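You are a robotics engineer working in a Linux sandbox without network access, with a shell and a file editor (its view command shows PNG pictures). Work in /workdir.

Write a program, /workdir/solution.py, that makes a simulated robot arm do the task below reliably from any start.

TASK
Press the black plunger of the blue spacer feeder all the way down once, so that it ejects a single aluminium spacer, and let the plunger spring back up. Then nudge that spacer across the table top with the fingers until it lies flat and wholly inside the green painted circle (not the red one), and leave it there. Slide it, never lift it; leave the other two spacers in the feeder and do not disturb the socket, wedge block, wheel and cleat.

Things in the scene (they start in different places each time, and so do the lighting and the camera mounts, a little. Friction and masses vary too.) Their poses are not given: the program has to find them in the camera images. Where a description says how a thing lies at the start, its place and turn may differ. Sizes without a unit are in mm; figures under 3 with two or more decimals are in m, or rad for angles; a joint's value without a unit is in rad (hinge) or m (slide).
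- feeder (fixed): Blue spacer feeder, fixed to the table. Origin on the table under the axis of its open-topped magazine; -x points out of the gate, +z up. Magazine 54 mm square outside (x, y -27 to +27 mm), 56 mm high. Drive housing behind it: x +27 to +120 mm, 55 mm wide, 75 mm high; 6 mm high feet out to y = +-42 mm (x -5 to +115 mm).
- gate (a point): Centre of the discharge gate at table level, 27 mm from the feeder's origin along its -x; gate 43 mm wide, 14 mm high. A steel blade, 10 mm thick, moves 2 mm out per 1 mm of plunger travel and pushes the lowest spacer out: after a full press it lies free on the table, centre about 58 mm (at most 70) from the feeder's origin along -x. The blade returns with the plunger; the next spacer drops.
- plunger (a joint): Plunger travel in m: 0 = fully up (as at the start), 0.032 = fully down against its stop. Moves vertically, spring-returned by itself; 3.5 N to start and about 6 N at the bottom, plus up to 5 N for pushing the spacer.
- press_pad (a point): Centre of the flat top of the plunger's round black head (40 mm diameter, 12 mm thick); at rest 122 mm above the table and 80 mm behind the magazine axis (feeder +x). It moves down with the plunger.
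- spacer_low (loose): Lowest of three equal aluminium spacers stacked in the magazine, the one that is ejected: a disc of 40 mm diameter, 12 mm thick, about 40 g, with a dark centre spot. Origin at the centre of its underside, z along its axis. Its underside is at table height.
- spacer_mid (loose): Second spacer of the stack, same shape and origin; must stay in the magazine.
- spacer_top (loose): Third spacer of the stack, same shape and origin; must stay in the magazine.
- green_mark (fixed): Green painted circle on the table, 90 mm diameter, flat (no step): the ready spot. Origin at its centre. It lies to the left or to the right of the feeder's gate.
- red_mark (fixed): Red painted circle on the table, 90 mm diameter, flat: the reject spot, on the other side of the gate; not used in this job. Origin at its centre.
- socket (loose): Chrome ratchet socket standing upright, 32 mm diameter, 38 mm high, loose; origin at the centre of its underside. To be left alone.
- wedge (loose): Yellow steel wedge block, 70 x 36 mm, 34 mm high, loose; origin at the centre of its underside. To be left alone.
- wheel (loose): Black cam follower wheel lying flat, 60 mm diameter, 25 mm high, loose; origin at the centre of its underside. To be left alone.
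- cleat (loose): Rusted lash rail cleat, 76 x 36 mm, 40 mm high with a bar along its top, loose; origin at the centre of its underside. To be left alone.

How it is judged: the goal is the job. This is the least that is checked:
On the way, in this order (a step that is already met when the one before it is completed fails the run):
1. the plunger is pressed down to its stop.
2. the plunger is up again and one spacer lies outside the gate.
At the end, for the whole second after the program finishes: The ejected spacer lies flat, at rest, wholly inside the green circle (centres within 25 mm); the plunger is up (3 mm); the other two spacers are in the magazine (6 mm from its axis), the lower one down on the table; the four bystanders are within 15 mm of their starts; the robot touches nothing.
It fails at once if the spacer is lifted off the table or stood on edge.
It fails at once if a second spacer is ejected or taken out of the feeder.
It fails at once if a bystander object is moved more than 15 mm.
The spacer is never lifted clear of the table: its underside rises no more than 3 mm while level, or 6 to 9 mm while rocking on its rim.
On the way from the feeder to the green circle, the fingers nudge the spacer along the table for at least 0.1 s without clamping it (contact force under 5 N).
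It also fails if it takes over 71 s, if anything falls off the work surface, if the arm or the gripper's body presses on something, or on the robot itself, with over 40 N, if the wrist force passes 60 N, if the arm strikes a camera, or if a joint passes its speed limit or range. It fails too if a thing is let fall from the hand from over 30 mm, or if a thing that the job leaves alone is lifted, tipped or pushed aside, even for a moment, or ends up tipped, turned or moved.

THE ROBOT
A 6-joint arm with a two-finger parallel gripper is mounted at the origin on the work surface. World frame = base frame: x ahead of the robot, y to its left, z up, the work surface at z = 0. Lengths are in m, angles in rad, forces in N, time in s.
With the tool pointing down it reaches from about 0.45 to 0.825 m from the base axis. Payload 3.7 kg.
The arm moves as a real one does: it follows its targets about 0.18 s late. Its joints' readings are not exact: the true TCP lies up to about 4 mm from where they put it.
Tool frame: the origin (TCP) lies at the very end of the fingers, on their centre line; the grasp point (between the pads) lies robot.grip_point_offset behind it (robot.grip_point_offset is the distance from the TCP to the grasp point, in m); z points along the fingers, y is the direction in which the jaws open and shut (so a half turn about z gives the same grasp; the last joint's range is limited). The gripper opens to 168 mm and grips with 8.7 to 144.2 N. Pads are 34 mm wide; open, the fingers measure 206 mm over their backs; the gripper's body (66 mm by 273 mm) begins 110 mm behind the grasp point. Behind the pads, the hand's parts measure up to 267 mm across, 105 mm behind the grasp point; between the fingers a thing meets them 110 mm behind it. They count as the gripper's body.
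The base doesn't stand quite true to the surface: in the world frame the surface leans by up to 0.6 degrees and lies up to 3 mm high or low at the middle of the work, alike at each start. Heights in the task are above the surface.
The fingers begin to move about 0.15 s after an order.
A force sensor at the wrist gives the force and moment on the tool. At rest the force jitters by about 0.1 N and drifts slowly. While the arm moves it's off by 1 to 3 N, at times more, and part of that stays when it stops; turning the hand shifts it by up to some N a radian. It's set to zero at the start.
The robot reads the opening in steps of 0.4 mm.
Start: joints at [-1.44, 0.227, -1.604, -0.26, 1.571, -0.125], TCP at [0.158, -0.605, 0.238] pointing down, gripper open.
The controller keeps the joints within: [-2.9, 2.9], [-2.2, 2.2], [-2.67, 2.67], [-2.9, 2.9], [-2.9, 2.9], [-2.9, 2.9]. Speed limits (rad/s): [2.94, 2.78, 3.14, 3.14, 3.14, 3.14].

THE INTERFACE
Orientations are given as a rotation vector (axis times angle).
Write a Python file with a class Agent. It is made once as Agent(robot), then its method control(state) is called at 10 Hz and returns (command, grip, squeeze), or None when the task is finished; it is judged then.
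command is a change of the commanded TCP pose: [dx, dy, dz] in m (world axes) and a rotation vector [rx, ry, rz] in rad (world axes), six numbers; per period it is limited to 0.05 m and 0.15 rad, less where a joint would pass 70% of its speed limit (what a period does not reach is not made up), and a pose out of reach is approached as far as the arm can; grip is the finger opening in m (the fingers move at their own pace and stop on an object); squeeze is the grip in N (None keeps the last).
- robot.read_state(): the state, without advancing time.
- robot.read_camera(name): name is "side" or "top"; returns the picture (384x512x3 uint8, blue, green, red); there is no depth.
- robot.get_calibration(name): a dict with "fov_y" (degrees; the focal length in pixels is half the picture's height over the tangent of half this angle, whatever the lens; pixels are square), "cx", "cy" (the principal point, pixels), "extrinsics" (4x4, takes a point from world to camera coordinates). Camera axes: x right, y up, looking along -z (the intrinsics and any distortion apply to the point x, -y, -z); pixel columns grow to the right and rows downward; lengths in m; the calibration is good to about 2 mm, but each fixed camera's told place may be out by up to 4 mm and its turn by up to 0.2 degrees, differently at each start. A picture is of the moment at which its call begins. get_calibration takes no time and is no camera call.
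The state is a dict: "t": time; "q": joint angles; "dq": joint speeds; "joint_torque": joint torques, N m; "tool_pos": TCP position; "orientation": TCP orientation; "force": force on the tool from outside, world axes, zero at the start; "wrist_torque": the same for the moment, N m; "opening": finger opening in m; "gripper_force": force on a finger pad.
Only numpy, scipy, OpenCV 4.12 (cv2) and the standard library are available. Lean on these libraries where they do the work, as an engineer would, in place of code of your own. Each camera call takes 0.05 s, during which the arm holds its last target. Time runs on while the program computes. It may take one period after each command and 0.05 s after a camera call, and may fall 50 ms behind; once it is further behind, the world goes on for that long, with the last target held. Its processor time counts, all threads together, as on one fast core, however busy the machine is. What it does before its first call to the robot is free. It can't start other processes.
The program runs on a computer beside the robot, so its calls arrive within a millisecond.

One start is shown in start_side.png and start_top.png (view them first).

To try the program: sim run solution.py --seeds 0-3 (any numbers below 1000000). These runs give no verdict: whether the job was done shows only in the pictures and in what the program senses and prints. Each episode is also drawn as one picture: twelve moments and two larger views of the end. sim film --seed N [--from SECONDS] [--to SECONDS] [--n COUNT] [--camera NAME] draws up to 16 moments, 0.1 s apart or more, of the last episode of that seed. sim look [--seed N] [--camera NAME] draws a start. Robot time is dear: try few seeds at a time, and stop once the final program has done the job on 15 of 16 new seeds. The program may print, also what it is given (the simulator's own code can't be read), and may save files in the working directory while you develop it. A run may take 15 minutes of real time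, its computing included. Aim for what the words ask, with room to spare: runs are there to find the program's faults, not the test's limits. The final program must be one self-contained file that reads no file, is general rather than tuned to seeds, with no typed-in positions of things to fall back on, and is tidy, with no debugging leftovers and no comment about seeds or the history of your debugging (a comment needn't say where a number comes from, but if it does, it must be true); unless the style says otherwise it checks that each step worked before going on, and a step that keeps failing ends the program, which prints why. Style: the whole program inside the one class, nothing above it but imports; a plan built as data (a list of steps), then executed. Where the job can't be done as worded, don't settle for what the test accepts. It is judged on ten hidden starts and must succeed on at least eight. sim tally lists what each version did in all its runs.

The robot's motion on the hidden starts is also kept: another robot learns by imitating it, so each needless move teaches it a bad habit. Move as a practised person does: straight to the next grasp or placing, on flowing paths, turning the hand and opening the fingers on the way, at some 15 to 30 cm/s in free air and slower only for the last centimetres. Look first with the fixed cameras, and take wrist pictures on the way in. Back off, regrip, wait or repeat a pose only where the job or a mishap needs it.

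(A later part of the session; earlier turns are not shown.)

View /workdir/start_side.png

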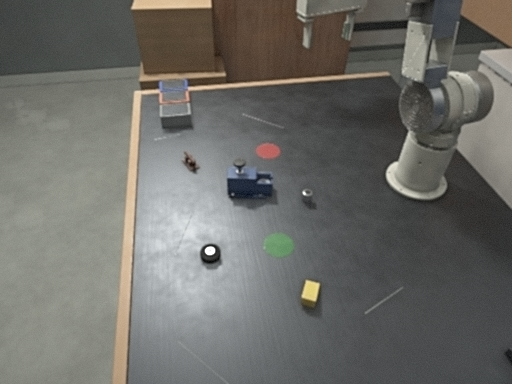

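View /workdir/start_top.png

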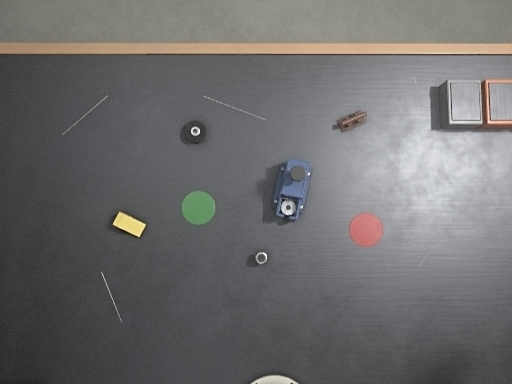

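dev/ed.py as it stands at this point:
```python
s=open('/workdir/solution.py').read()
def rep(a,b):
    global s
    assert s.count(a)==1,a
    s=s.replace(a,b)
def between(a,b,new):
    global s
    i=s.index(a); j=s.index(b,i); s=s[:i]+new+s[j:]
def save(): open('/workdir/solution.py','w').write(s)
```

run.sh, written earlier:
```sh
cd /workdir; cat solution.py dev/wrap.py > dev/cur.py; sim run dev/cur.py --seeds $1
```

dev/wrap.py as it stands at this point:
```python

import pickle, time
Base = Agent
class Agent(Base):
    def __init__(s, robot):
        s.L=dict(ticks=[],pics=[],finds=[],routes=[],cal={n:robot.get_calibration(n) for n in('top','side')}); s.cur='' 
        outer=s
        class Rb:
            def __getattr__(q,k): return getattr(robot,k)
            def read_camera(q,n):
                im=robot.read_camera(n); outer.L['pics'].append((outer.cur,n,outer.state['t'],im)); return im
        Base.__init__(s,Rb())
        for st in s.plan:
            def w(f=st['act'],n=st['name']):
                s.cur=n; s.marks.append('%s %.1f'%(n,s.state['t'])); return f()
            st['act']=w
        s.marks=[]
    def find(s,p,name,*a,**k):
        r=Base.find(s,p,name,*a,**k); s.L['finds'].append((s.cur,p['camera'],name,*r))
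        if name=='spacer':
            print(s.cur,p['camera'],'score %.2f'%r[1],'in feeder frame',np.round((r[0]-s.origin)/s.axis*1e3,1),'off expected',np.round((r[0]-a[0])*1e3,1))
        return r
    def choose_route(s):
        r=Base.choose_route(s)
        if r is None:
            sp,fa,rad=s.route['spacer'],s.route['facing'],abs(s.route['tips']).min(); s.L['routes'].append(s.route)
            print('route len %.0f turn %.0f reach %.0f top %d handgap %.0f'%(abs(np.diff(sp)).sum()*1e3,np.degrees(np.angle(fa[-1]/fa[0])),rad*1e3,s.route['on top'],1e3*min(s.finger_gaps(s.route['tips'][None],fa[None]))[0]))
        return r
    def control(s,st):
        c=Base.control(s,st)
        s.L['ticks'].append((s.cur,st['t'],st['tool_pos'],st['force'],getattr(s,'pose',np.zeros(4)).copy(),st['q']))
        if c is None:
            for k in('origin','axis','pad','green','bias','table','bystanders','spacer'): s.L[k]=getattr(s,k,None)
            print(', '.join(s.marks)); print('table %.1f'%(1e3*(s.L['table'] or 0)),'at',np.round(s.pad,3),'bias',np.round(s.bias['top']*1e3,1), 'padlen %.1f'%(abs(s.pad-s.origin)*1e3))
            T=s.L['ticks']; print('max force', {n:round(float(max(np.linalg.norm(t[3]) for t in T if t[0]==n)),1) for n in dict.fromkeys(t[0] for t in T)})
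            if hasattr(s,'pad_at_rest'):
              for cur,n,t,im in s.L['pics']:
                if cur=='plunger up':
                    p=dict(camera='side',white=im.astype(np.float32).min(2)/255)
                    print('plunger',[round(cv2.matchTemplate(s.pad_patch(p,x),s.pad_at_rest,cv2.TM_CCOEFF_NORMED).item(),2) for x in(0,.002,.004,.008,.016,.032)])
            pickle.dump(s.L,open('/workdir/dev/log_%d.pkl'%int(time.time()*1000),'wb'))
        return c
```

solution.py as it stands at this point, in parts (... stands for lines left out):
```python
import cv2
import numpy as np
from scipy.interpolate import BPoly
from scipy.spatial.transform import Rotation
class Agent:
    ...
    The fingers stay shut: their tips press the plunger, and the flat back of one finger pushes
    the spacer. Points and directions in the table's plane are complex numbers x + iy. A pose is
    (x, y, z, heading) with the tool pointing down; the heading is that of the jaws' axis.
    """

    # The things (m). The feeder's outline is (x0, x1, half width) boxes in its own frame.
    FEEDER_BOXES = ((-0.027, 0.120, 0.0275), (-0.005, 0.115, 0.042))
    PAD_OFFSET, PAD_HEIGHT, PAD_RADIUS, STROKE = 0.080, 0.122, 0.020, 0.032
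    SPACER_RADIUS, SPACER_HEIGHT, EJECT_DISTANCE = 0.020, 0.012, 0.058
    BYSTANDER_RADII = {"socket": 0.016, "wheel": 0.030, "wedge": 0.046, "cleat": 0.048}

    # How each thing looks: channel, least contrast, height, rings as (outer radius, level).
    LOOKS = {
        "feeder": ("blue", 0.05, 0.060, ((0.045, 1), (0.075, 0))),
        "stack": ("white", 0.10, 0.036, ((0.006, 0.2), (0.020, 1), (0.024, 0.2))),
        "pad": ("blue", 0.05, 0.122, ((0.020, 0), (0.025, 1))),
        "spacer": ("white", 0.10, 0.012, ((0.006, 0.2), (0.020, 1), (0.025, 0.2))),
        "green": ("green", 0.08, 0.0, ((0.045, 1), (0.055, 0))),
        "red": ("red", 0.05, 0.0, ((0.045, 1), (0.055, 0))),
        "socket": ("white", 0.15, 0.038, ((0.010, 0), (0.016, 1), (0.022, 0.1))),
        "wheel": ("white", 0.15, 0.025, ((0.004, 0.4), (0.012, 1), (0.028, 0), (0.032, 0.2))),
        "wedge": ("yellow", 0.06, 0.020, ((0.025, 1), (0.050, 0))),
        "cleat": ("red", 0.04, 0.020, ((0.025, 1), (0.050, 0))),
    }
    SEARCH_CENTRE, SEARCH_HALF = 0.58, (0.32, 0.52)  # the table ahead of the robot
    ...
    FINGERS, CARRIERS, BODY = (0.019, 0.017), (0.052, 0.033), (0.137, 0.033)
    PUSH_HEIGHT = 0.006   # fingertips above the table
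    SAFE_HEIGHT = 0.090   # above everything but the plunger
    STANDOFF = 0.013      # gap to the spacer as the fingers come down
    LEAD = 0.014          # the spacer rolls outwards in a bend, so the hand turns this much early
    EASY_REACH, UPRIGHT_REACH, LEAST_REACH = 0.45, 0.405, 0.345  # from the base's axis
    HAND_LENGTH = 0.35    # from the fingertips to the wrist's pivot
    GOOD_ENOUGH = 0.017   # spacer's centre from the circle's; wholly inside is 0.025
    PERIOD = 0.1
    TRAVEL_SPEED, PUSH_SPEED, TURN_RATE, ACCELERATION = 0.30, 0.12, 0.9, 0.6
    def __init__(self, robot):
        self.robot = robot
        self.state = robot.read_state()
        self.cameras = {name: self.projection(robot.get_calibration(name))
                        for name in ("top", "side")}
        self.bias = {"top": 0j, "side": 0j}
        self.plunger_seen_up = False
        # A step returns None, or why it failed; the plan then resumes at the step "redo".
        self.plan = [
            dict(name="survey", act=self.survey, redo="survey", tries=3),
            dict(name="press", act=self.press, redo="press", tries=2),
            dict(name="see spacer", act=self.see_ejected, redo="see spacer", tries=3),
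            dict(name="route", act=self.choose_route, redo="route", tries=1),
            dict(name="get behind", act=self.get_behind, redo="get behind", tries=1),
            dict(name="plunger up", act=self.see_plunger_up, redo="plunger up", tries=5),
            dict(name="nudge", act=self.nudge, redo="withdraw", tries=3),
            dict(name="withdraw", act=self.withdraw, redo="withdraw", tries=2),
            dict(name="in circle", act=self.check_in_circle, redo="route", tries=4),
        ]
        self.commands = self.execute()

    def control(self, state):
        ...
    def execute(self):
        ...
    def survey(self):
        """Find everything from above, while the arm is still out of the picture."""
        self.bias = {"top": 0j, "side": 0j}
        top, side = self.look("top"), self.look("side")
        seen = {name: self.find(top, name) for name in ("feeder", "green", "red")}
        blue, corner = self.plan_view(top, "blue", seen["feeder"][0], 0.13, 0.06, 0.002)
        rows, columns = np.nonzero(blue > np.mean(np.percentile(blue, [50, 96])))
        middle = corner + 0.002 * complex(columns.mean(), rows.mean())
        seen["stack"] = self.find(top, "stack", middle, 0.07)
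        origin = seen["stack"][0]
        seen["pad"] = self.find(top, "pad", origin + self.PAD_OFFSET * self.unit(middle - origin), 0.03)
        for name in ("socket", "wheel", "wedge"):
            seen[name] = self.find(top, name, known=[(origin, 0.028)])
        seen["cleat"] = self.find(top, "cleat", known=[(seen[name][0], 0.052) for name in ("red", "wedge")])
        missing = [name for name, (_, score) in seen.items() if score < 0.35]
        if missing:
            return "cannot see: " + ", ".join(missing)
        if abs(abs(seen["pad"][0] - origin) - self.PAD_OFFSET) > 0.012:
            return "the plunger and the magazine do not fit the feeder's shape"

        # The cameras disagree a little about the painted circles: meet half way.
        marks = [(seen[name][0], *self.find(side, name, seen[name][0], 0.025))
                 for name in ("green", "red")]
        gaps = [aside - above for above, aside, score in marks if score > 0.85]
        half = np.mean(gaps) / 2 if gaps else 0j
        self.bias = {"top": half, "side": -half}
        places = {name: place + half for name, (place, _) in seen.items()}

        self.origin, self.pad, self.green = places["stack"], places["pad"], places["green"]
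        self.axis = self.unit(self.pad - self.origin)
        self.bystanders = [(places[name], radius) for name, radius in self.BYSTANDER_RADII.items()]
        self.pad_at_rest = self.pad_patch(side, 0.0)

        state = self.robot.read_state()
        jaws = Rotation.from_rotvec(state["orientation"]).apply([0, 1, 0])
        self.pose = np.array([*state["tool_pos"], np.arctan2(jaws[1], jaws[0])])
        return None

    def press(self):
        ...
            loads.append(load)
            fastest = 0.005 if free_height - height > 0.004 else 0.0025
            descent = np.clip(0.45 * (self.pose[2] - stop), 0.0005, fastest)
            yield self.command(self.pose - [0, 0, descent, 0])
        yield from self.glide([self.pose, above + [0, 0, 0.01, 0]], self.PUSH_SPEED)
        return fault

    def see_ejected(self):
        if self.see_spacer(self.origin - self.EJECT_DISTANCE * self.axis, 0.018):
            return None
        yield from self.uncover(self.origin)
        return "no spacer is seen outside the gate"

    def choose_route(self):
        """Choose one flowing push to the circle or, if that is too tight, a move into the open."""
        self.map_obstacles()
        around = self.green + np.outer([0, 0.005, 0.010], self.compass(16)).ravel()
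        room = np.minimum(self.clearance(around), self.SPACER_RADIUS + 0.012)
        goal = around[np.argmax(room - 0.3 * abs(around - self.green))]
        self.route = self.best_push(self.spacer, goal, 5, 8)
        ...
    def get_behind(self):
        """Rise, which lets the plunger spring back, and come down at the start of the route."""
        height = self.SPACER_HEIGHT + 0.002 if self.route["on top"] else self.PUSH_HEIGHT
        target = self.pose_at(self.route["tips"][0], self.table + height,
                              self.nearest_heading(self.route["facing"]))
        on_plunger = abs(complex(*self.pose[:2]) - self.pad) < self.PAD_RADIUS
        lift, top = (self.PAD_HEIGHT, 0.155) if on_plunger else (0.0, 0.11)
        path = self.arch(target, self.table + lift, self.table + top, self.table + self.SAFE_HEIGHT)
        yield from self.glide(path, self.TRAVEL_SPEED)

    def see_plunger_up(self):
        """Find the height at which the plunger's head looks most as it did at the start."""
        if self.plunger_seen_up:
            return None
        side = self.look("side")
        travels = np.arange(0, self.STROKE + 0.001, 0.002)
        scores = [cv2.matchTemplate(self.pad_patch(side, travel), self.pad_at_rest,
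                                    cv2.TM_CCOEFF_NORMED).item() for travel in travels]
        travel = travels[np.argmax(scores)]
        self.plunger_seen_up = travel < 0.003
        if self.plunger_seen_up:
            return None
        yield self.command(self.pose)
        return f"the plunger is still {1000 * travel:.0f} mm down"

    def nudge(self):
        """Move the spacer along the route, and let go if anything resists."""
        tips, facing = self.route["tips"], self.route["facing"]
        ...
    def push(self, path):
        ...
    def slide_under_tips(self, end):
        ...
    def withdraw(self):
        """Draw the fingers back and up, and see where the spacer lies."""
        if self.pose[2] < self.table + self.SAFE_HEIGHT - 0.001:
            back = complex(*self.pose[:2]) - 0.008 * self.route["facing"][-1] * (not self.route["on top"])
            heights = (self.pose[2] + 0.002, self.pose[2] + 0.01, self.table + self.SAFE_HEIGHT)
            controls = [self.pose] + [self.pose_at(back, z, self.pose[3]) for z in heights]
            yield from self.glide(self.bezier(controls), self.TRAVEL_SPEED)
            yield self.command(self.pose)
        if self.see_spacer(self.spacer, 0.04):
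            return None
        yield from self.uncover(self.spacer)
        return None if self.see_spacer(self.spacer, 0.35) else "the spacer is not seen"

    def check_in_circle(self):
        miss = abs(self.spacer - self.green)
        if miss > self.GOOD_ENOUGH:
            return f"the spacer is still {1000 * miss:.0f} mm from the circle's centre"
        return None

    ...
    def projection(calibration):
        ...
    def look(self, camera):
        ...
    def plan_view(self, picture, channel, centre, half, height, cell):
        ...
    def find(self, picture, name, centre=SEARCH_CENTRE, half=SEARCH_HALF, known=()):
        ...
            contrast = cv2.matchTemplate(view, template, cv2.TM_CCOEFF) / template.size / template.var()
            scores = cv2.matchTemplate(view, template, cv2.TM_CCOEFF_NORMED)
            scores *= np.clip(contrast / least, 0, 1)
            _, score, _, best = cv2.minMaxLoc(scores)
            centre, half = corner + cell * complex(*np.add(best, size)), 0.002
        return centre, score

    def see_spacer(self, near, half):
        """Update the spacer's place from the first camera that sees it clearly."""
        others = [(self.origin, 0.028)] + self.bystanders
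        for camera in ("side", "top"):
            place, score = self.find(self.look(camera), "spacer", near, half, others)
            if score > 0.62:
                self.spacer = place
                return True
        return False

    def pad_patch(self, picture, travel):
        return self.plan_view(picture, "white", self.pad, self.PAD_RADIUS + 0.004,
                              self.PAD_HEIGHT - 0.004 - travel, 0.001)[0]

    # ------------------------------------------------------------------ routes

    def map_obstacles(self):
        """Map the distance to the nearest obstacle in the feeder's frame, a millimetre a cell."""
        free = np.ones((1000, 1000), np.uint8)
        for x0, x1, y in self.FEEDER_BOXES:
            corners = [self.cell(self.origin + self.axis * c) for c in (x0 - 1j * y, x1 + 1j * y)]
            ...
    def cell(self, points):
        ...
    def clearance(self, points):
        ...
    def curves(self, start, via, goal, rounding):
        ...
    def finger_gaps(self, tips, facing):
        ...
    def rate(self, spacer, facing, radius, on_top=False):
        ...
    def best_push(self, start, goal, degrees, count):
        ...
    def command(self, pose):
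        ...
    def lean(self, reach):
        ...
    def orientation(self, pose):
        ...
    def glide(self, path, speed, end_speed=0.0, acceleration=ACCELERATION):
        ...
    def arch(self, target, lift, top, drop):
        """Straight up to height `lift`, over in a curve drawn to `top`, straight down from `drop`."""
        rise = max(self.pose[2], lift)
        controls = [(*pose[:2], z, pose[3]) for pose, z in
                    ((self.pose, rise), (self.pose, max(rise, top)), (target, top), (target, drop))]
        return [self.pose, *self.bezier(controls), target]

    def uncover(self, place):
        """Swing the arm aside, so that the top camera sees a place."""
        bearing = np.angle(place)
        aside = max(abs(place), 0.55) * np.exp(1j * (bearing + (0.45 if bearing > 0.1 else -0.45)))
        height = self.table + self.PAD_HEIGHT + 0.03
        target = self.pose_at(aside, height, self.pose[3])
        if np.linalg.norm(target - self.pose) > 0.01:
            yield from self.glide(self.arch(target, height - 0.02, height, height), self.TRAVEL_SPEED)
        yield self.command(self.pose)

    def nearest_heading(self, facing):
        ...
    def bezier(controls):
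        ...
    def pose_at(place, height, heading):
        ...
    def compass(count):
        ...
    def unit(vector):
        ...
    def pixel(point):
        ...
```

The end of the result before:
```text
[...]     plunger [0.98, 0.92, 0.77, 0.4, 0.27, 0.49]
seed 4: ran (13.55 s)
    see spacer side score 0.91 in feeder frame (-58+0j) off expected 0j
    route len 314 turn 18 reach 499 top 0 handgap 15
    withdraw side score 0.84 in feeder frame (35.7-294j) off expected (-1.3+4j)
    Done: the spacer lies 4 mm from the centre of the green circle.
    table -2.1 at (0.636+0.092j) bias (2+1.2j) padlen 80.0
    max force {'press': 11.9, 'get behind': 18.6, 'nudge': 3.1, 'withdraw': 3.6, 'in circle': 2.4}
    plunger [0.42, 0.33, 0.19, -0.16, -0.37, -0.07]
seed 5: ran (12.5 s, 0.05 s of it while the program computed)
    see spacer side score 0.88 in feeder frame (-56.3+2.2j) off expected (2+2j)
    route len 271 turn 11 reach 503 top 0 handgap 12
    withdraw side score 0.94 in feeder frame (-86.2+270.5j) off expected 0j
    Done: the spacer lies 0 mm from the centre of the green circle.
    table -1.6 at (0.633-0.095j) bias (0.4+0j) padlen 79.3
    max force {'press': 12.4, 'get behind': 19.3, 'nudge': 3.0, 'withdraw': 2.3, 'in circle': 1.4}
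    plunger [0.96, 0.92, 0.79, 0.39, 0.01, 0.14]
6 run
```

```bash
cd /workdir; cat > dev/view.py <<'E'
import sys,pickle,glob,cv2,numpy as np
sys.path.insert(0,'.'); from solution import Agent
fs=sorted(glob.glob('dev/log_*'))[-int(sys.argv[1]):]; cols=[]
for f in fs:
    L=pickle.load(open(f,'rb')); col=[]
    for want in ('survey','see spacer','plunger up','withdraw'):
        P=[p for p in L['pics'] if p[0]==want and (p[1]=='side' or want=='withdraw')]
        if not P: col.append(np.zeros((320,320,3),np.uint8)); continue
        cur,n,t,im=P[-1]; M=Agent.projection(L['cal'][n]); b=L['bias'][n]; K=5
        def px(p,z): p=p-b; u=M@[p.real,p.imag,z,1]; return u[:2]/u[2]
        c=px(L['green'],.04) if want=='withdraw' else px(L['origin']-.058*L['axis'],0) if want=='see spacer' else px(L['pad'],.1)
        o=np.round(c-32).astype(int); v=cv2.resize(im[o[1]:o[1]+64,o[0]:o[0]+64],None,fx=K,fy=K,interpolation=cv2.INTER_CUBIC)
        if want=='withdraw':
            i=max(j for j,k in enumerate(L['ticks']) if k[1]<=t); _,_,tp,_,pose,_=L['ticks'][i]; h=np.exp(1j*pose[3]); p=complex(*tp[:2])
            pts=[(px(p+h*q,tp[2])-o+.5)*K for q in(.019+.017j,-.019+.017j,-.019-.017j,.019-.017j)]
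            cv2.polylines(v,[np.round(pts).astype(np.int32)],True,(0,0,255),1)
        col.append(v)
    cols.append(np.vstack(col))
cv2.imwrite('dev/z.png',np.hstack(cols))
E
python3 dev/view.py 6
```

View /workdir/dev/z.png

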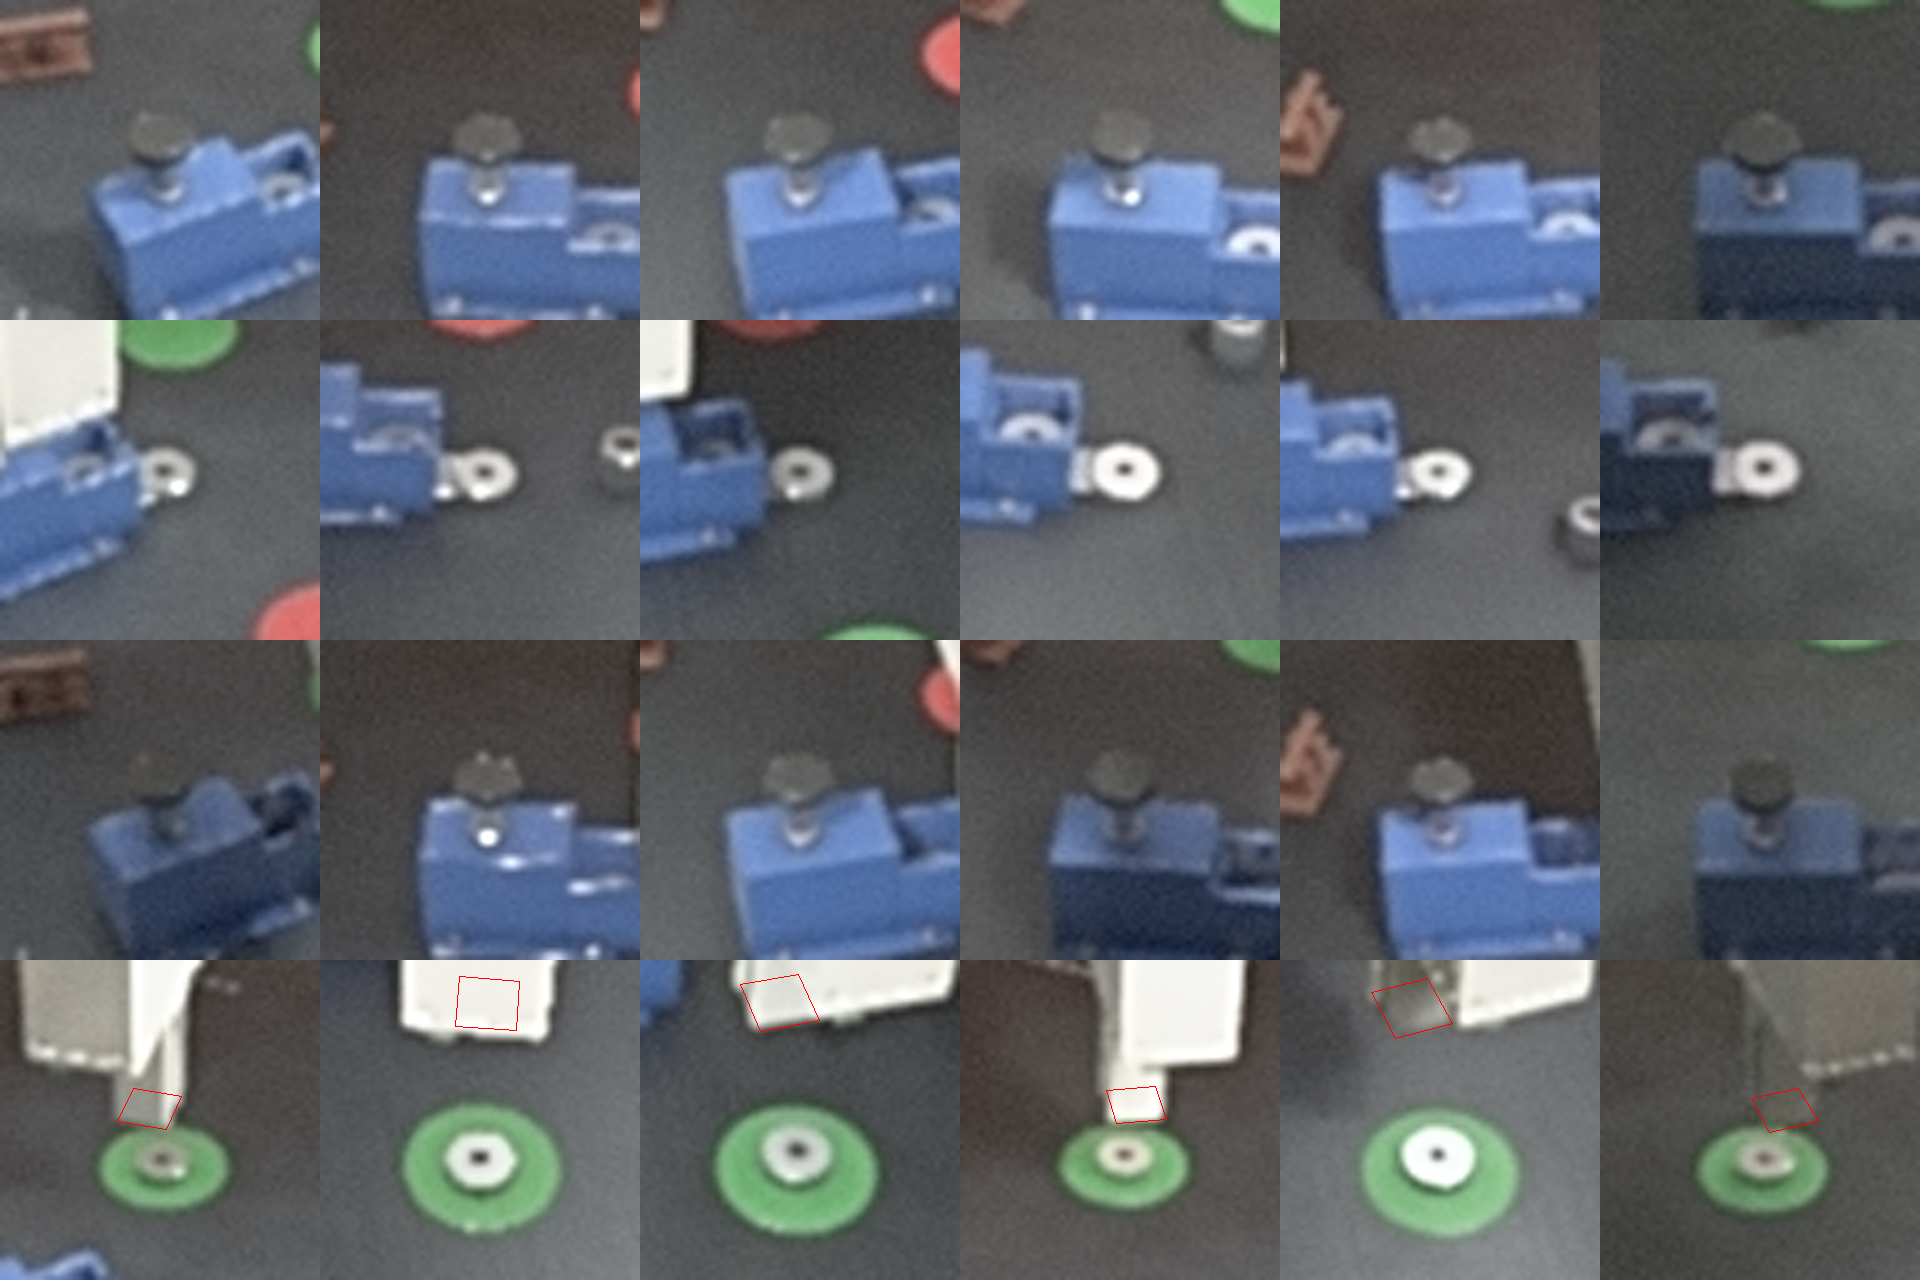

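```bash
cd /workdir/dev; python3 - <<'E'
from ed import *
between("    def see_plunger_up","    def nudge",'''    def see_plunger_up(self):
        """A head that stayed down would hide the blue housing around its stem."""
        if not self.plunger_seen_up:
            side = self.look("side")
            hidden = self.under_head(side, "blue") < 0.4 * self.blue_under_head - 0.02
            glare = self.under_head(side, "white") > 0.55
            self.plunger_seen_up = glare or not hidden
        if self.plunger_seen_up:
            return None
        yield self.command(self.pose)
        return "the plunger has not sprung back"

''')
between("    def pad_patch","    # ------------------------------------------------------------------ routes",'''    def under_head(self, picture, channel):
        """A channel's mean level where the plunger's head would be seen if it were down."""
        return self.plan_view(picture, channel, self.pad, 0.7 * self.PAD_RADIUS,
                              self.PAD_HEIGHT - self.STROKE, 0.002)[0].mean()

''')
rep("self.pad_at_rest = self.pad_patch(side, 0.0)",'self.blue_under_head = self.under_head(side, "blue")')
rep('''        on_plunger = abs(complex(*self.pose[:2]) - self.pad) < self.PAD_RADIUS
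        lift, top = (self.PAD_HEIGHT, 0.155) if on_plunger else (0.0, 0.11)
''','''        way = np.linspace(complex(*self.pose[:2]), self.route["tips"][0])
        over_plunger = abs(way - self.pad).min() < 0.06
        lift, top = (self.PAD_HEIGHT, 0.155) if over_plunger else (0.0, 0.11)
''')
save()
w=open('wrap.py').read()
i=w.index("            if hasattr(s,'pad_at_rest')"); j=w.index("            pickle.dump")
w=w[:i]+w[j:]
w=w.replace("    def choose_route(s):","    def under_head(s,p,c):\n        r=Base.under_head(s,p,c); print(s.cur,c,'%.3f'%r); return r\n    def choose_route(s):")
open('wrap.py','w').write(w)
E
cd ..; for s in 12 16 19 20; do sh dev/run.sh $s | grep -v "printed\|drawn\|survey 0\|^1 run"; done; python3 dev/view.py 4
```

View /workdir/dev/z.png

```text
seed 12: ran (12.3 s, 0.05 s of it while the program computed)
  peaks (forces smoothed over 0.04 s; joint_speed as a share of its limit): {'wrist_N': 18.57, 'joint_speed': 0.34}
    survey blue 0.011
    see spacer side score 0.64 in feeder frame (-58.4-1.4j) off expected (-0.7-1.3j)
    route len 175 turn 52 reach 571 top 0 handgap 11
    plunger up blue 0.011
    plunger up white 0.601
    withdraw side score 0.94 in feeder frame (-152.3+137.3j) off expected (5.3+2j)
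    Done: the spacer lies 6 mm from the centre of the green circle.
    table -1.9 at (0.714+0.039j) bias -1.5j padlen 80.0
    max force {'press': 15.2, 'get behind': 18.9, 'nudge': 2.6, 'withdraw': 2.4, 'in circle': 1.5}
seed 16: ran (13.15 s)
  peaks (forces smoothed over 0.04 s; joint_speed as a share of its limit): {'wrist_N': 19.63, 'joint_speed': 0.31}
    survey blue 0.016
    see spacer side score 0.78 in feeder frame (-56.7+0.1j) off expected (1.3+0j)
    route len 286 turn 18 reach 429 top 0 handgap 14
    plunger up blue 0.017
    plunger up white 0.639
    withdraw side score 0.76 in feeder frame (33.7-275.4j) off expected -5.3j
    Done: the spacer lies 5 mm from the centre of the green circle.
    table -2.3 at (0.565+0.088j) bias (1.7-1.5j) padlen 80.4
    max force {'press': 10.7, 'get behind': 19.5, 'nudge': 3.2, 'withdraw': 3.6, 'in circle': 1.9}
seed 19: ran (11.75 s)
  peaks (forces smoothed over 0.04 s; joint_speed as a share of its limit): {'wrist_N': 17.48, 'joint_speed': 0.29}
    survey blue 0.043
    see spacer side score 0.65 in feeder frame (-58.3-1.4j) off expected (-0.7-1.3j)
    route len 165 turn 20 reach 535 top 0 handgap 15
    plunger up blue 0.048
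    plunger up white 0.425
    withdraw side score 0.79 in feeder frame (-8-156j) off expected (2.7+1.3j)
    Done: the spacer lies 3 mm from the centre of the green circle.
    table -1.6 at (0.676-0.089j) bias (0.4-3.8j) padlen 79.3
    max force {'press': 11.5, 'get behind': 17.5, 'nudge': 1.6, 'withdraw': 3.4, 'in circle': 0.5}
seed 20: ran (10.92 s, 0.07 s of it while the program computed)
  peaks (forces smoothed over 0.04 s; joint_speed as a share of its limit): {'wrist_N': 20.29, 'joint_speed': 0.29}
    survey blue 0.077
    see spacer side score 0.89 in feeder frame (-59.2+2j) off expected (-1.3+2j)
    route len 83 turn -0 reach 489 top 0 handgap 13
    plunger up blue 0.062
    plunger up white 0.298
    withdraw side score 0.92 in feeder frame (-65.4-84.1j) off expected (-0.7-3.3j)
    Done: the spacer lies 3 mm from the centre of the green circle.
    table -1.7 at (0.622-0.115j) bias (2.3-0.3j) padlen 79.7
    max force {'press': 15.6, 'get behind': 21.8, 'nudge': 2.6, 'withdraw': 3.0, 'in circle': 2.6}
```

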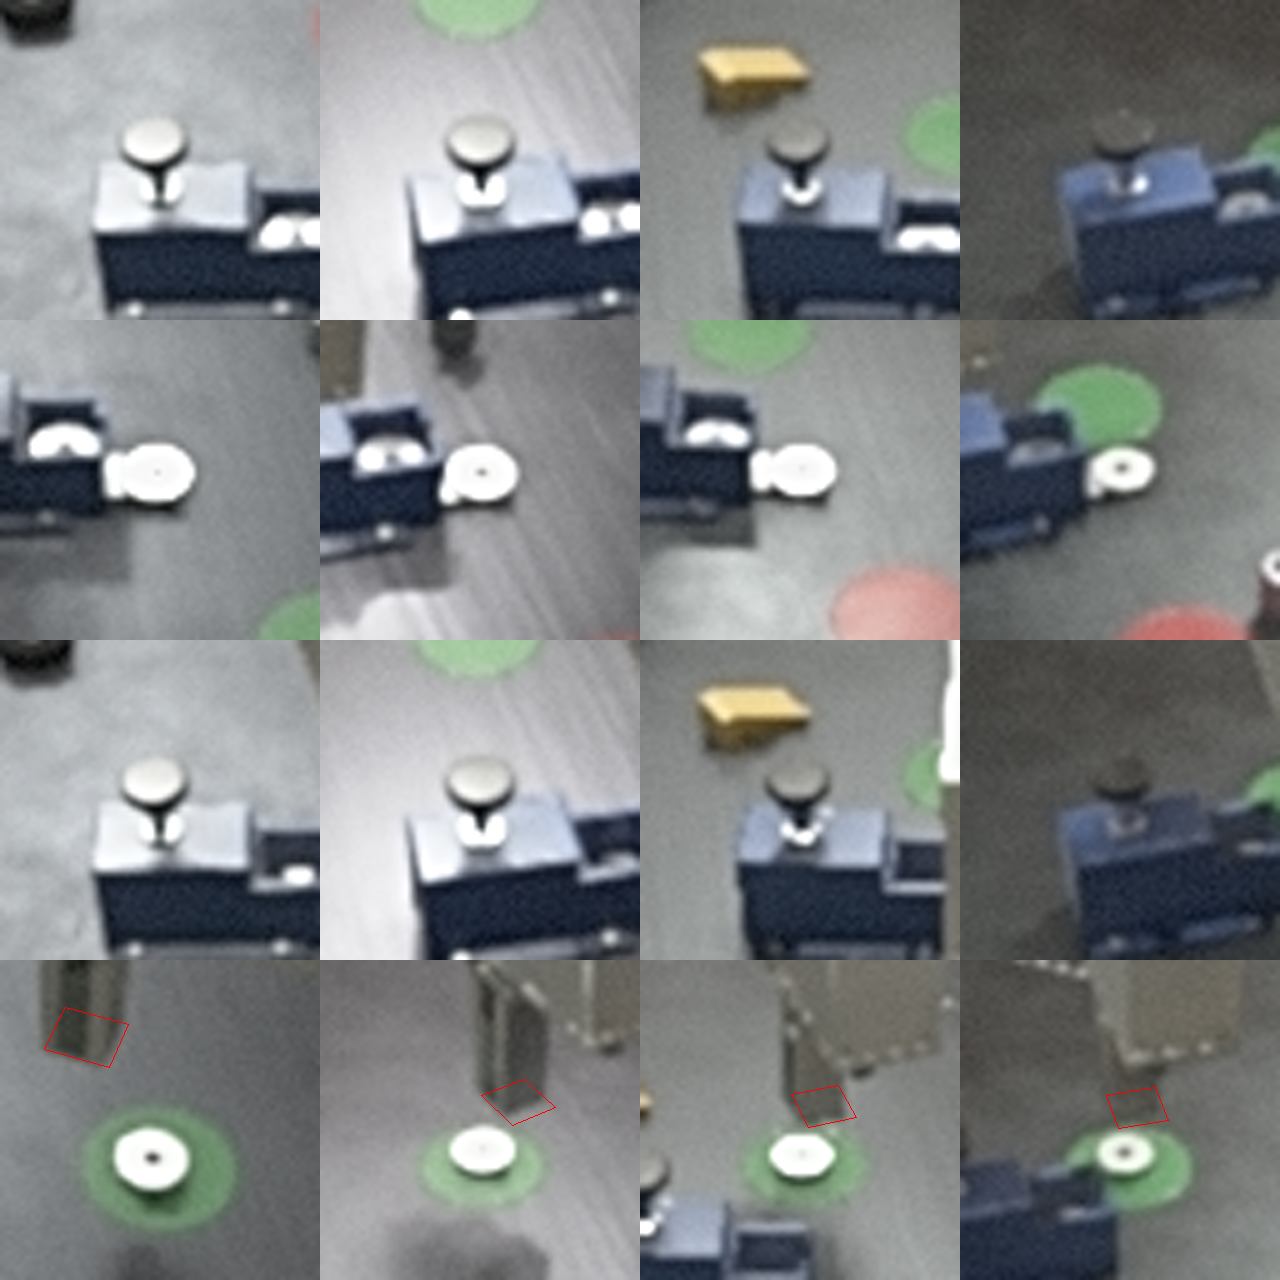

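```bash
cd /workdir; cat > dev/sp.py <<'E'
import sys,pickle,glob,cv2,numpy as np
sys.path.insert(0,'.'); from solution import Agent
Ls=[pickle.load(open(f,'rb')) for f in sorted(glob.glob('dev/old/log_*')+glob.glob('dev/log_*'))]
def mk(L):
    a=Agent.__new__(Agent); a.cameras={n:Agent.projection(c) for n,c in L['cal'].items()}
    for k in('origin','axis','pad','green','bias','bystanders'): setattr(a,k,L[k])
    return a
def pic(a,n,im):
    class R:
        def read_camera(s,_): return im
    a.robot=R(); return a.look(n)
np.set_printoptions(precision=2,suppress=True,linewidth=200)
for rings in (((.006,.2),(.02,1),(.025,.2)),((.006,.6),(.02,1),(.026,.2)),((.005,.6),(.02,1),(.028,.2)),((.005,.4),(.02,1),(.027,.2))):
    Agent.LOOKS['spacer']=('white',.1,.012,rings); r={k:[] for k in('gate','end','gate-','end-','wide-')}
    for L in Ls:
        a=mk(L); kn=[(a.origin,.028)]+a.bystanders; g=a.origin-.058*a.axis
        for cur,n,t,im in L['pics']:
            p=pic(a,n,im)
            if cur=='survey':
                r['gate-'].append(a.find(p,'spacer',g,.018,kn)[1]); r['end-'].append(a.find(p,'spacer',a.green,.04,kn)[1]); r['wide-'].append(a.find(p,'spacer',a.green,.35,kn)[1])
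            if cur=='see spacer' and n=='side': r['gate'].append(a.find(p,'spacer',g,.018,kn)[1])
        r['end'].append(a.find(p,'spacer',a.green,.04,kn)[1])
    print(rings,{k:(np.sort(v)[-3:] if '-' in k else np.sort(v)[:4]) for k,v in r.items()})
for z,h in((.09,.014),(.082,.014),(.078,.016)):
  out=[]
  for L in Ls:
    a=mk(L); row=[]
    for cur,n,t,im in L['pics']:
        if n=='side' and cur in('survey','plunger up'):
            row.append(a.plan_view(pic(a,n,im),'blue',a.pad,h,z,.002)[0].mean()); last=im.copy()
    M=a.cameras['side']; P=[M@[q.real,q.imag,zz,1] for q in a.pad-a.bias['side']+.02*a.compass(24) for zz in(.078,.09)]
    cv2.fillConvexPoly(last,cv2.convexHull(np.round([p[:2]/p[2] for p in P]).astype(np.int32)),(70,72,73)); row.append(a.plan_view(pic(a,'side',last),'blue',a.pad,h,z,.002)[0].mean()); out.append(row)
  print(z,h); print((np.array(out).T*100).round(0))
E
python3 dev/sp.py
```

```text
((0.006, 0.2), (0.02, 1), (0.025, 0.2)) {'gate': array([0.64, 0.65, 0.76, 0.78]), 'end': array([0.73, 0.76, 0.79, 0.82]), 'gate-': array([0.2 , 0.26, 0.38]), 'end-': array([0.45, 0.47, 0.48]), 'wide-': array([0.76, 0.77, 0.77])}
((0.006, 0.6), (0.02, 1), (0.026, 0.2)) {'gate': array([0.67, 0.68, 0.75, 0.8 ]), 'end': array([0.71, 0.8 , 0.81, 0.83]), 'gate-': array([0.38, 0.39, 0.4 ]), 'end-': array([0.49, 0.5 , 0.51]), 'wide-': array([0.77, 0.77, 0.78])}
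((0.005, 0.6), (0.02, 1), (0.028, 0.2)) {'gate': array([0.67, 0.68, 0.77, 0.79]), 'end': array([0.7 , 0.8 , 0.82, 0.82]), 'gate-': array([0.36, 0.39, 0.44]), 'end-': array([0.49, 0.5 , 0.51]), 'wide-': array([0.78, 0.78, 0.79])}
((0.005, 0.4), (0.02, 1), (0.027, 0.2)) {'gate': array([0.67, 0.67, 0.77, 0.79]), 'end': array([0.71, 0.81, 0.81, 0.83]), 'gate-': array([0.37, 0.37, 0.4 ]), 'end-': array([0.48, 0.49, 0.5 ]), 'wide-': array([0.78, 0.78, 0.79])}
0.09 0.014
[[10.  7.  9.  8. 10.  7.  1.  2.  4.  8.  7.  8.  8.  6.  8.]
 [ 9.  7.  8.  8.  9.  6.  1.  2.  5.  6.  6.  8.  7.  5.  8.]
 [-1. -1. -1. -1. -1. -1. -1. -1. -1. -1. -1. -1. -1. -1. -1.]]
0.082 0.014
[[11.  7. 10.  9. 11.  8.  1.  1.  3.  7.  7.  9.  8.  7.  9.]
 [10.  7.  9.  9. 11.  7.  1.  1.  4.  6.  7.  9.  7.  6.  9.]
 [-1. -1. -1. -1. -1. -1. -1. -1. -1. -1. -1. -1. -1. -1. -1.]]
0.078 0.016
[[12.  9. 11. 10. 12.  9.  1.  1.  4.  9.  9. 10. 10.  8. 10.]
 [12.  8. 11. 10. 12.  8.  1.  2.  4.  8.  9. 10.  9.  7. 10.]
 [-1. -1. -1. -1. -1. -1. -1. -1. -1. -1. -1. -1. -1. -1. -1.]]
```

```bash
cd /workdir/dev; python3 - <<'E'
from ed import *
rep('"spacer": ("white", 0.10, 0.012, ((0.006, 0.2), (0.020, 1), (0.025, 0.2)))','"spacer": ("white", 0.10, 0.012, ((0.006, 0.6), (0.020, 1), (0.026, 0.2)))')
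rep('< 0.4 * self.blue_under_head - 0.02','< 0.3 * self.blue_under_head - 0.01')
rep('''self.pad, 0.7 * self.PAD_RADIUS,
                              self.PAD_HEIGHT - self.STROKE, 0.002)''','''self.pad, 0.8 * self.PAD_RADIUS,
                              self.PAD_HEIGHT - self.STROKE - self.PAD_THICKNESS, 0.002)''')
rep("PAD_OFFSET, PAD_HEIGHT, PAD_RADIUS, STROKE = 0.080, 0.122, 0.020, 0.032","PAD_OFFSET, PAD_HEIGHT, PAD_RADIUS, PAD_THICKNESS, STROKE = 0.080, 0.122, 0.020, 0.012, 0.032")
between("    def see_spacer","    def under_head",'''    def see_spacer(self, camera, near, half, least_score=0.58):
        """Update the spacer's place, if the camera sees it clearly."""
        others = [(self.origin, 0.028)] + self.bystanders
        place, score = self.find(self.look(camera), "spacer", near, half, others)
        if score > least_score:
            self.spacer = place
        return score > least_score

''')
between("    def see_ejected","    def choose_route",'''    def see_ejected(self):
        outside = self.origin - self.EJECT_DISTANCE * self.axis
        if self.see_spacer("side", outside, 0.018):
            return None
        yield from self.uncover(outside)
        return None if self.see_spacer("top", outside, 0.025) else "no spacer is seen at the gate"

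''')
between("        if self.see_spacer(self.spacer, 0.04)","    def check_in_circle",'''        if self.see_spacer("side", self.spacer, 0.03):
            return None
        yield from self.uncover(self.spacer)
        way = np.column_stack([self.route["spacer"].real, self.route["spacer"].imag])
        low, high = way.min(axis=0) - 0.05, way.max(axis=0) + 0.05
        seen = self.see_spacer("top", complex(*(low + high) / 2), (high - low) / 2, 0.68)
        return None if seen else "the spacer is not seen"

''')
between("    def uncover","        height = self.table + self.PAD_HEIGHT + 0.03",'''    def uncover(self, place):
        """Swing the arm aside, away from the feeder, so that the top camera sees a place."""
        swing = np.copysign(0.45, np.angle(place / self.origin))
        aside = max(abs(place), 0.55) * self.unit(place) * np.exp(1j * swing)
''')
rep('redo="see spacer", tries=3','redo="see spacer", tries=2')
save()
E
cd ..; for s in 11 29 65 75 55; do sh dev/run.sh $s | grep -v "printed\|survey 0\|^1 run\|blue\|white"; done
```

```text
seed 11: ran (15.9 s)
  peaks (forces smoothed over 0.04 s; joint_speed as a share of its limit): {'wrist_N': 20.0, 'joint_speed': 0.36}
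    see spacer side score 0.79 in feeder frame (-55.7+1.4j) off expected (2.6+0.7j)
    route len 75 turn 0 reach 416 top 0 handgap 7
    withdraw side score 0.94 in feeder frame (-59.2-73.3j) off expected (-3.3+1.3j)
    Step 'in circle': the spacer is still 135 mm from the circle's centre; going on from 'route'.
    route len 135 turn 13 reach 357 top 0 handgap 21
    withdraw side score 0.59 in feeder frame (86.7-83.9j) off expected (9.3-8.7j)
    Done: the spacer lies 13 mm from the centre of the green circle.
    table -1.8 at (0.538-0.105j) bias (4-1.4j) padlen 79.9
    max force {'press': 10.3, 'get behind': 20.6, 'nudge': 2.5, 'withdraw': 2.9, 'in circle': 1.6}
seed 11 drawn, picture: /workdir/pics/film_24_11.png
seed 29: ran (12.95 s)
  peaks (forces smoothed over 0.04 s; joint_speed as a share of its limit): {'wrist_N': 25.27, 'joint_speed': 0.4}
    see spacer side score 0.90 in feeder frame (-57+2.2j) off expected (1.3+2j)
    route len 247 turn -62 reach 402 top 0 handgap 6
    withdraw side score 0.94 in feeder frame (48.6+196.9j) off expected (0.7+0.7j)
    Done: the spacer lies 1 mm from the centre of the green circle.
    table -2.1 at (0.541-0.006j) bias (-1+1.8j) padlen 79.7
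    max force {'press': 17.9, 'get behind': 26.3, 'nudge': 3.4, 'withdraw': 2.0, 'in circle': 1.1}
seed 29 drawn, picture: /workdir/pics/film_25_29.png
seed 65: ran (19.56 s, 0.06 s of it while the program computed)
  peaks (forces smoothed over 0.04 s; joint_speed as a share of its limit): {'wrist_N': 28.67, 'joint_speed': 0.37}
    see spacer side score 0.94 in feeder frame (-57.7-2j) off expected -2j
    route len 45 turn 0 reach 412 top 1 handgap 14
    withdraw side score 0.95 in feeder frame (-59.1-46.5j) off expected (-1.3+0.7j)
    Step 'in circle': the spacer is still 305 mm from the circle's centre; going on from 'route'.
    route len 350 turn -67 reach 359 top 0 handgap 20
    withdraw side score 0.95 in feeder frame (8.9+254.4j) off expected 3.3j
    Done: the spacer lies 3 mm from the centre of the green circle.
    table -2.0 at (0.546-0.063j) bias (-2.8-0.2j) padlen 79.6
    max force {'press': 21.6, 'get behind': 29.0, 'nudge': 10.4, 'withdraw': 6.3, 'in circle': 1.5}
seed 65 drawn, picture: /workdir/pics/film_26_65.png
seed 75: ran (19.6 s)
  peaks (forces smoothed over 0.04 s; joint_speed as a share of its limit): {'wrist_N': 26.21, 'joint_speed': 0.33}
    see spacer side score 0.83 in feeder frame (-61.3+0.4j) off expected (-3.3+0j)
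    route len 45 turn -0 reach 405 top 1 handgap 9
    withdraw side score 0.85 in feeder frame (-97.6-22.4j) off expected (2.7-0j)
    Step 'in circle': the spacer is still 157 mm from the circle's centre; going on from 'route'.
    route len 157 turn -0 reach 362 top 0 handgap 21
    withdraw side score 0.60 in feeder frame (2.9-145.1j) off expected (-7.3-10.1j)
    Done: the spacer lies 12 mm from the centre of the green circle.
    table -2.0 at (0.573-0.034j) bias (1.6+1.4j) padlen 79.8
    max force {'press': 20.9, 'get behind': 27.7, 'nudge': 10.9, 'withdraw': 3.0, 'in circle': 2.0}
seed 75 drawn, picture: /workdir/pics/film_27_75.png
seed 55: ran (15.8 s)
  peaks (forces smoothed over 0.04 s; joint_speed as a share of its limit): {'wrist_N': 22.18, 'joint_speed': 0.33}
    see spacer side score 0.88 in feeder frame (-58.5+3.3j) off expected 3.3j
    route len 75 turn 0 reach 561 top 0 handgap 15
    withdraw side score 0.95 in feeder frame (-58.2+80.3j) off expected (0.7+2j)
    Step 'in circle': the spacer is still 72 mm from the circle's centre; going on from 'route'.
    route len 72 turn 0 reach 589 top 0 handgap 41
    withdraw side score 0.83 in feeder frame (-103.3+30.2j) off expected (3.3+2.7j)
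    Done: the spacer lies 4 mm from the centre of the green circle.
    table -2.2 at (0.694+0.139j) bias (4-0.5j) padlen 79.1
    max force {'press': 18.1, 'get behind': 22.1, 'nudge': 2.3, 'withdraw': 2.6, 'in circle': 1.8}
seed 55 drawn, picture: /workdir/pics/film_28_55.png
```

```bash
cd /workdir; python3 dev/view.py 5
```

View /workdir/dev/z.png

View /workdir/pics/film_24_11.png

```bash
cd /workdir; sim tally
```

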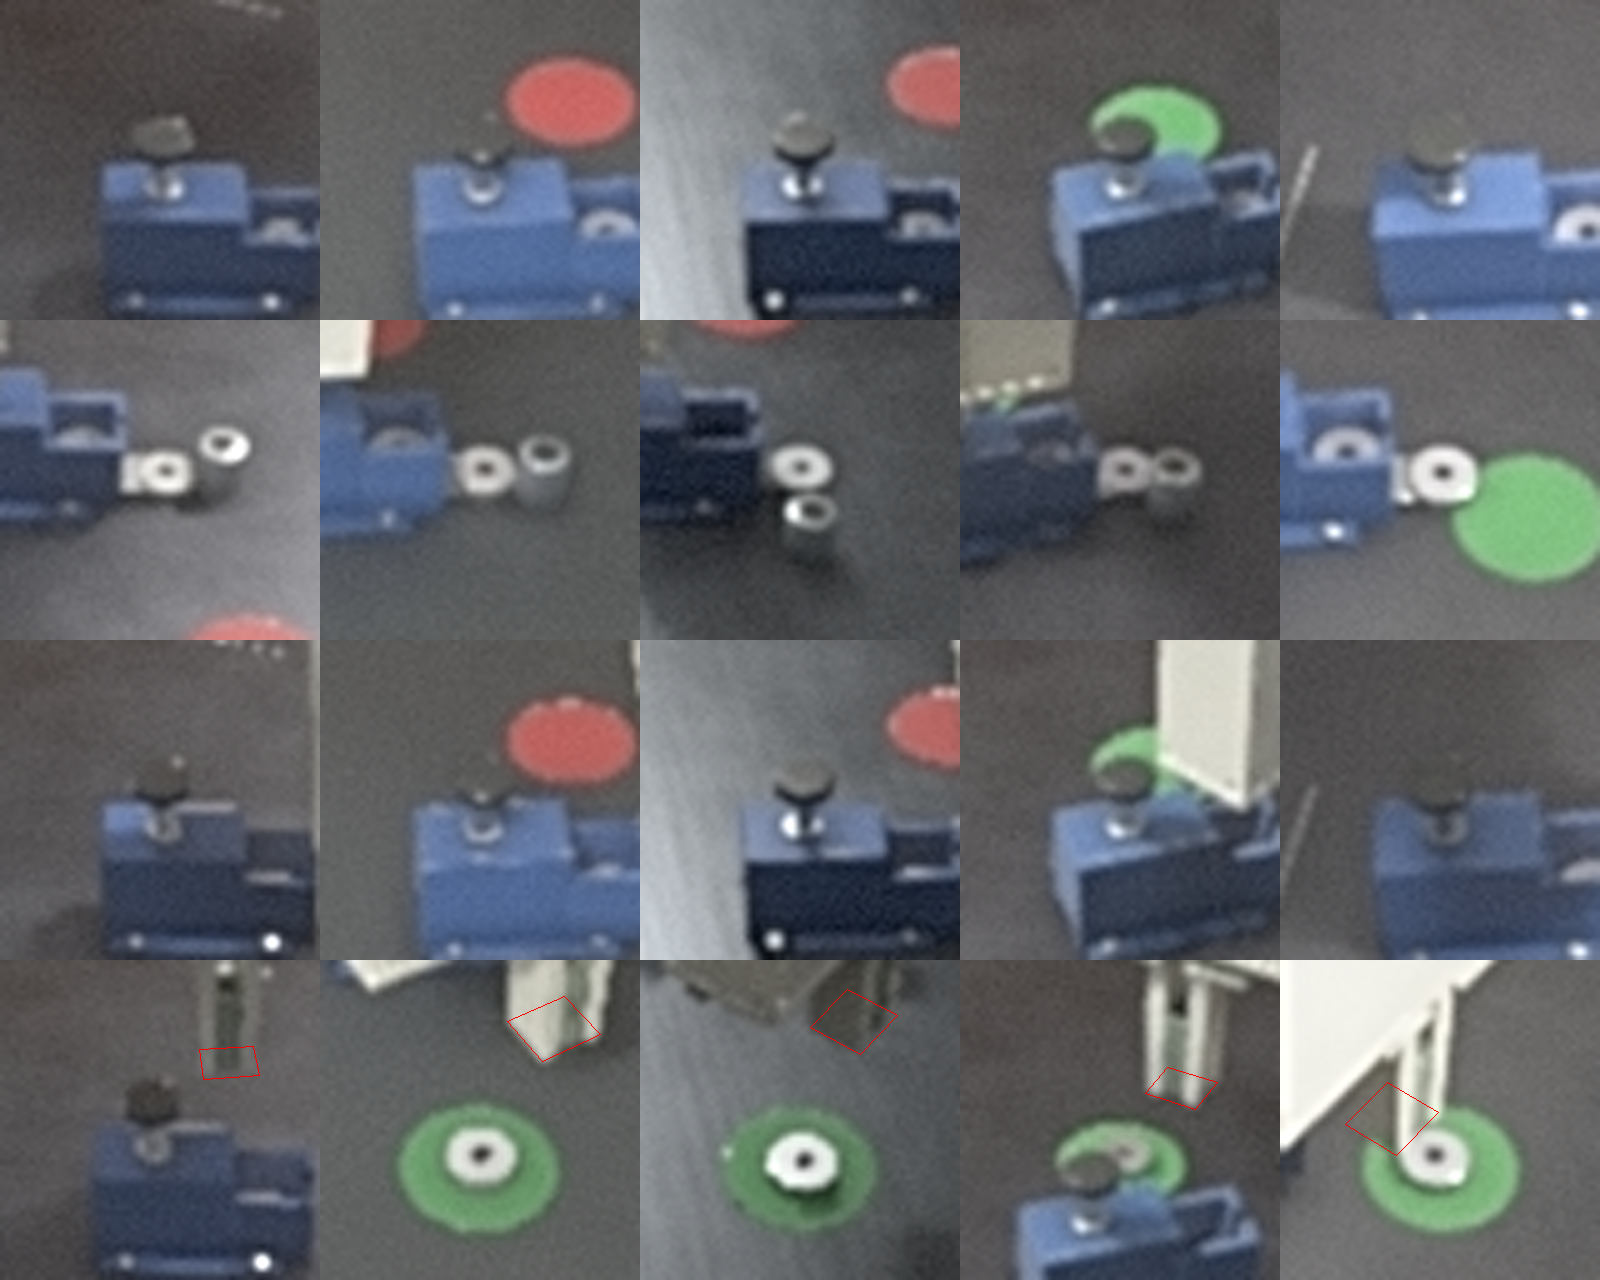

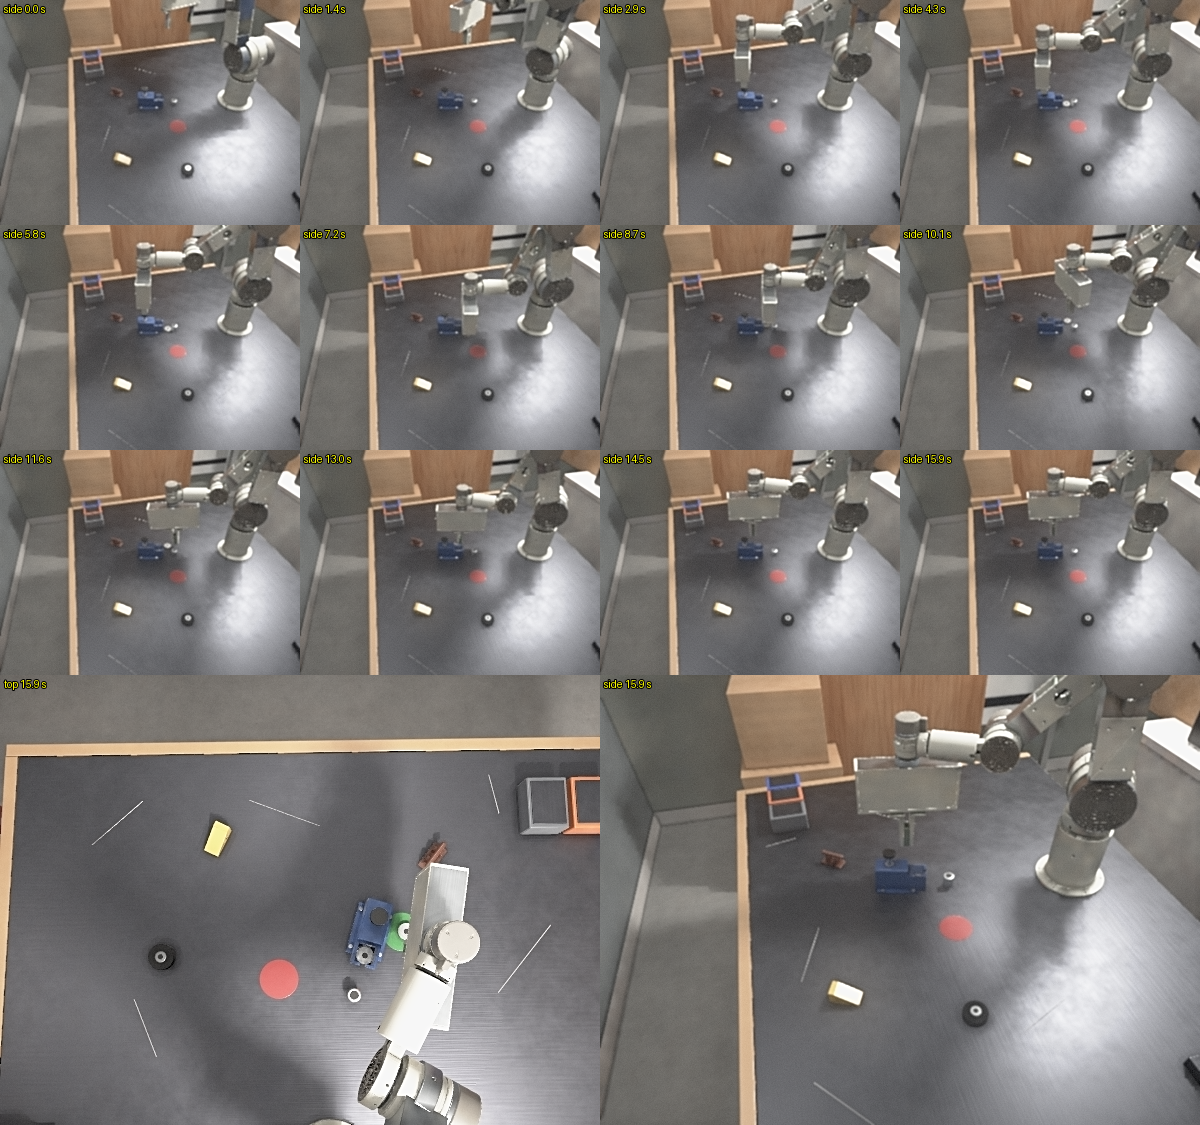

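```text
version 1, dev/probe.py: 1 runs, on seeds 0; peak wrist force 0 N, highest fall 0 mm, largest shift of a thing to be left alone 0 mm
version 2, dev/fing.py: 1 runs, on seeds 0; peak wrist force 3 N, highest fall 0 mm, largest shift of a thing to be left alone 0 mm
version 3, dev/exp.py: 1 runs, on seeds 13; peak wrist force 62 N, highest fall 2 mm, largest shift of a thing to be left alone 0 mm
version 4, dev/cur.py: 1 runs, on seeds 13; peak wrist force 16 N, highest fall 2 mm, largest shift of a thing to be left alone 0 mm
version 5, dev/cur.py: 3 runs, on seeds 21,88,100; peak wrist force 16 N, highest fall 3 mm, largest shift of a thing to be left alone 0 mm
version 6, dev/cur.py: 5 runs, on seeds 11,29,65,75,113; peak wrist force 0 N, highest fall 0 mm, largest shift of a thing to be left alone 0 mm
version 7, dev/cur.py: 1 runs, on seeds 213; peak wrist force 24 N, highest fall 2 mm, largest shift of a thing to be left alone 0 mm
version 8, dev/cur.py: 6 runs, on seeds 0-5; peak wrist force 24 N, highest fall 3 mm, largest shift of a thing to be left alone 0 mm
version 9, dev/cur.py: 4 runs, on seeds 12,16,19-20; peak wrist force 20 N, highest fall 3 mm, largest shift of a thing to be left alone 0 mm
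version 10, dev/cur.py: 5 runs, on seeds 11,29,55,65,75; peak wrist force 29 N, highest fall 2 mm, largest shift of a thing to be left alone 2 mm
The program as it stands hasn't run.
```

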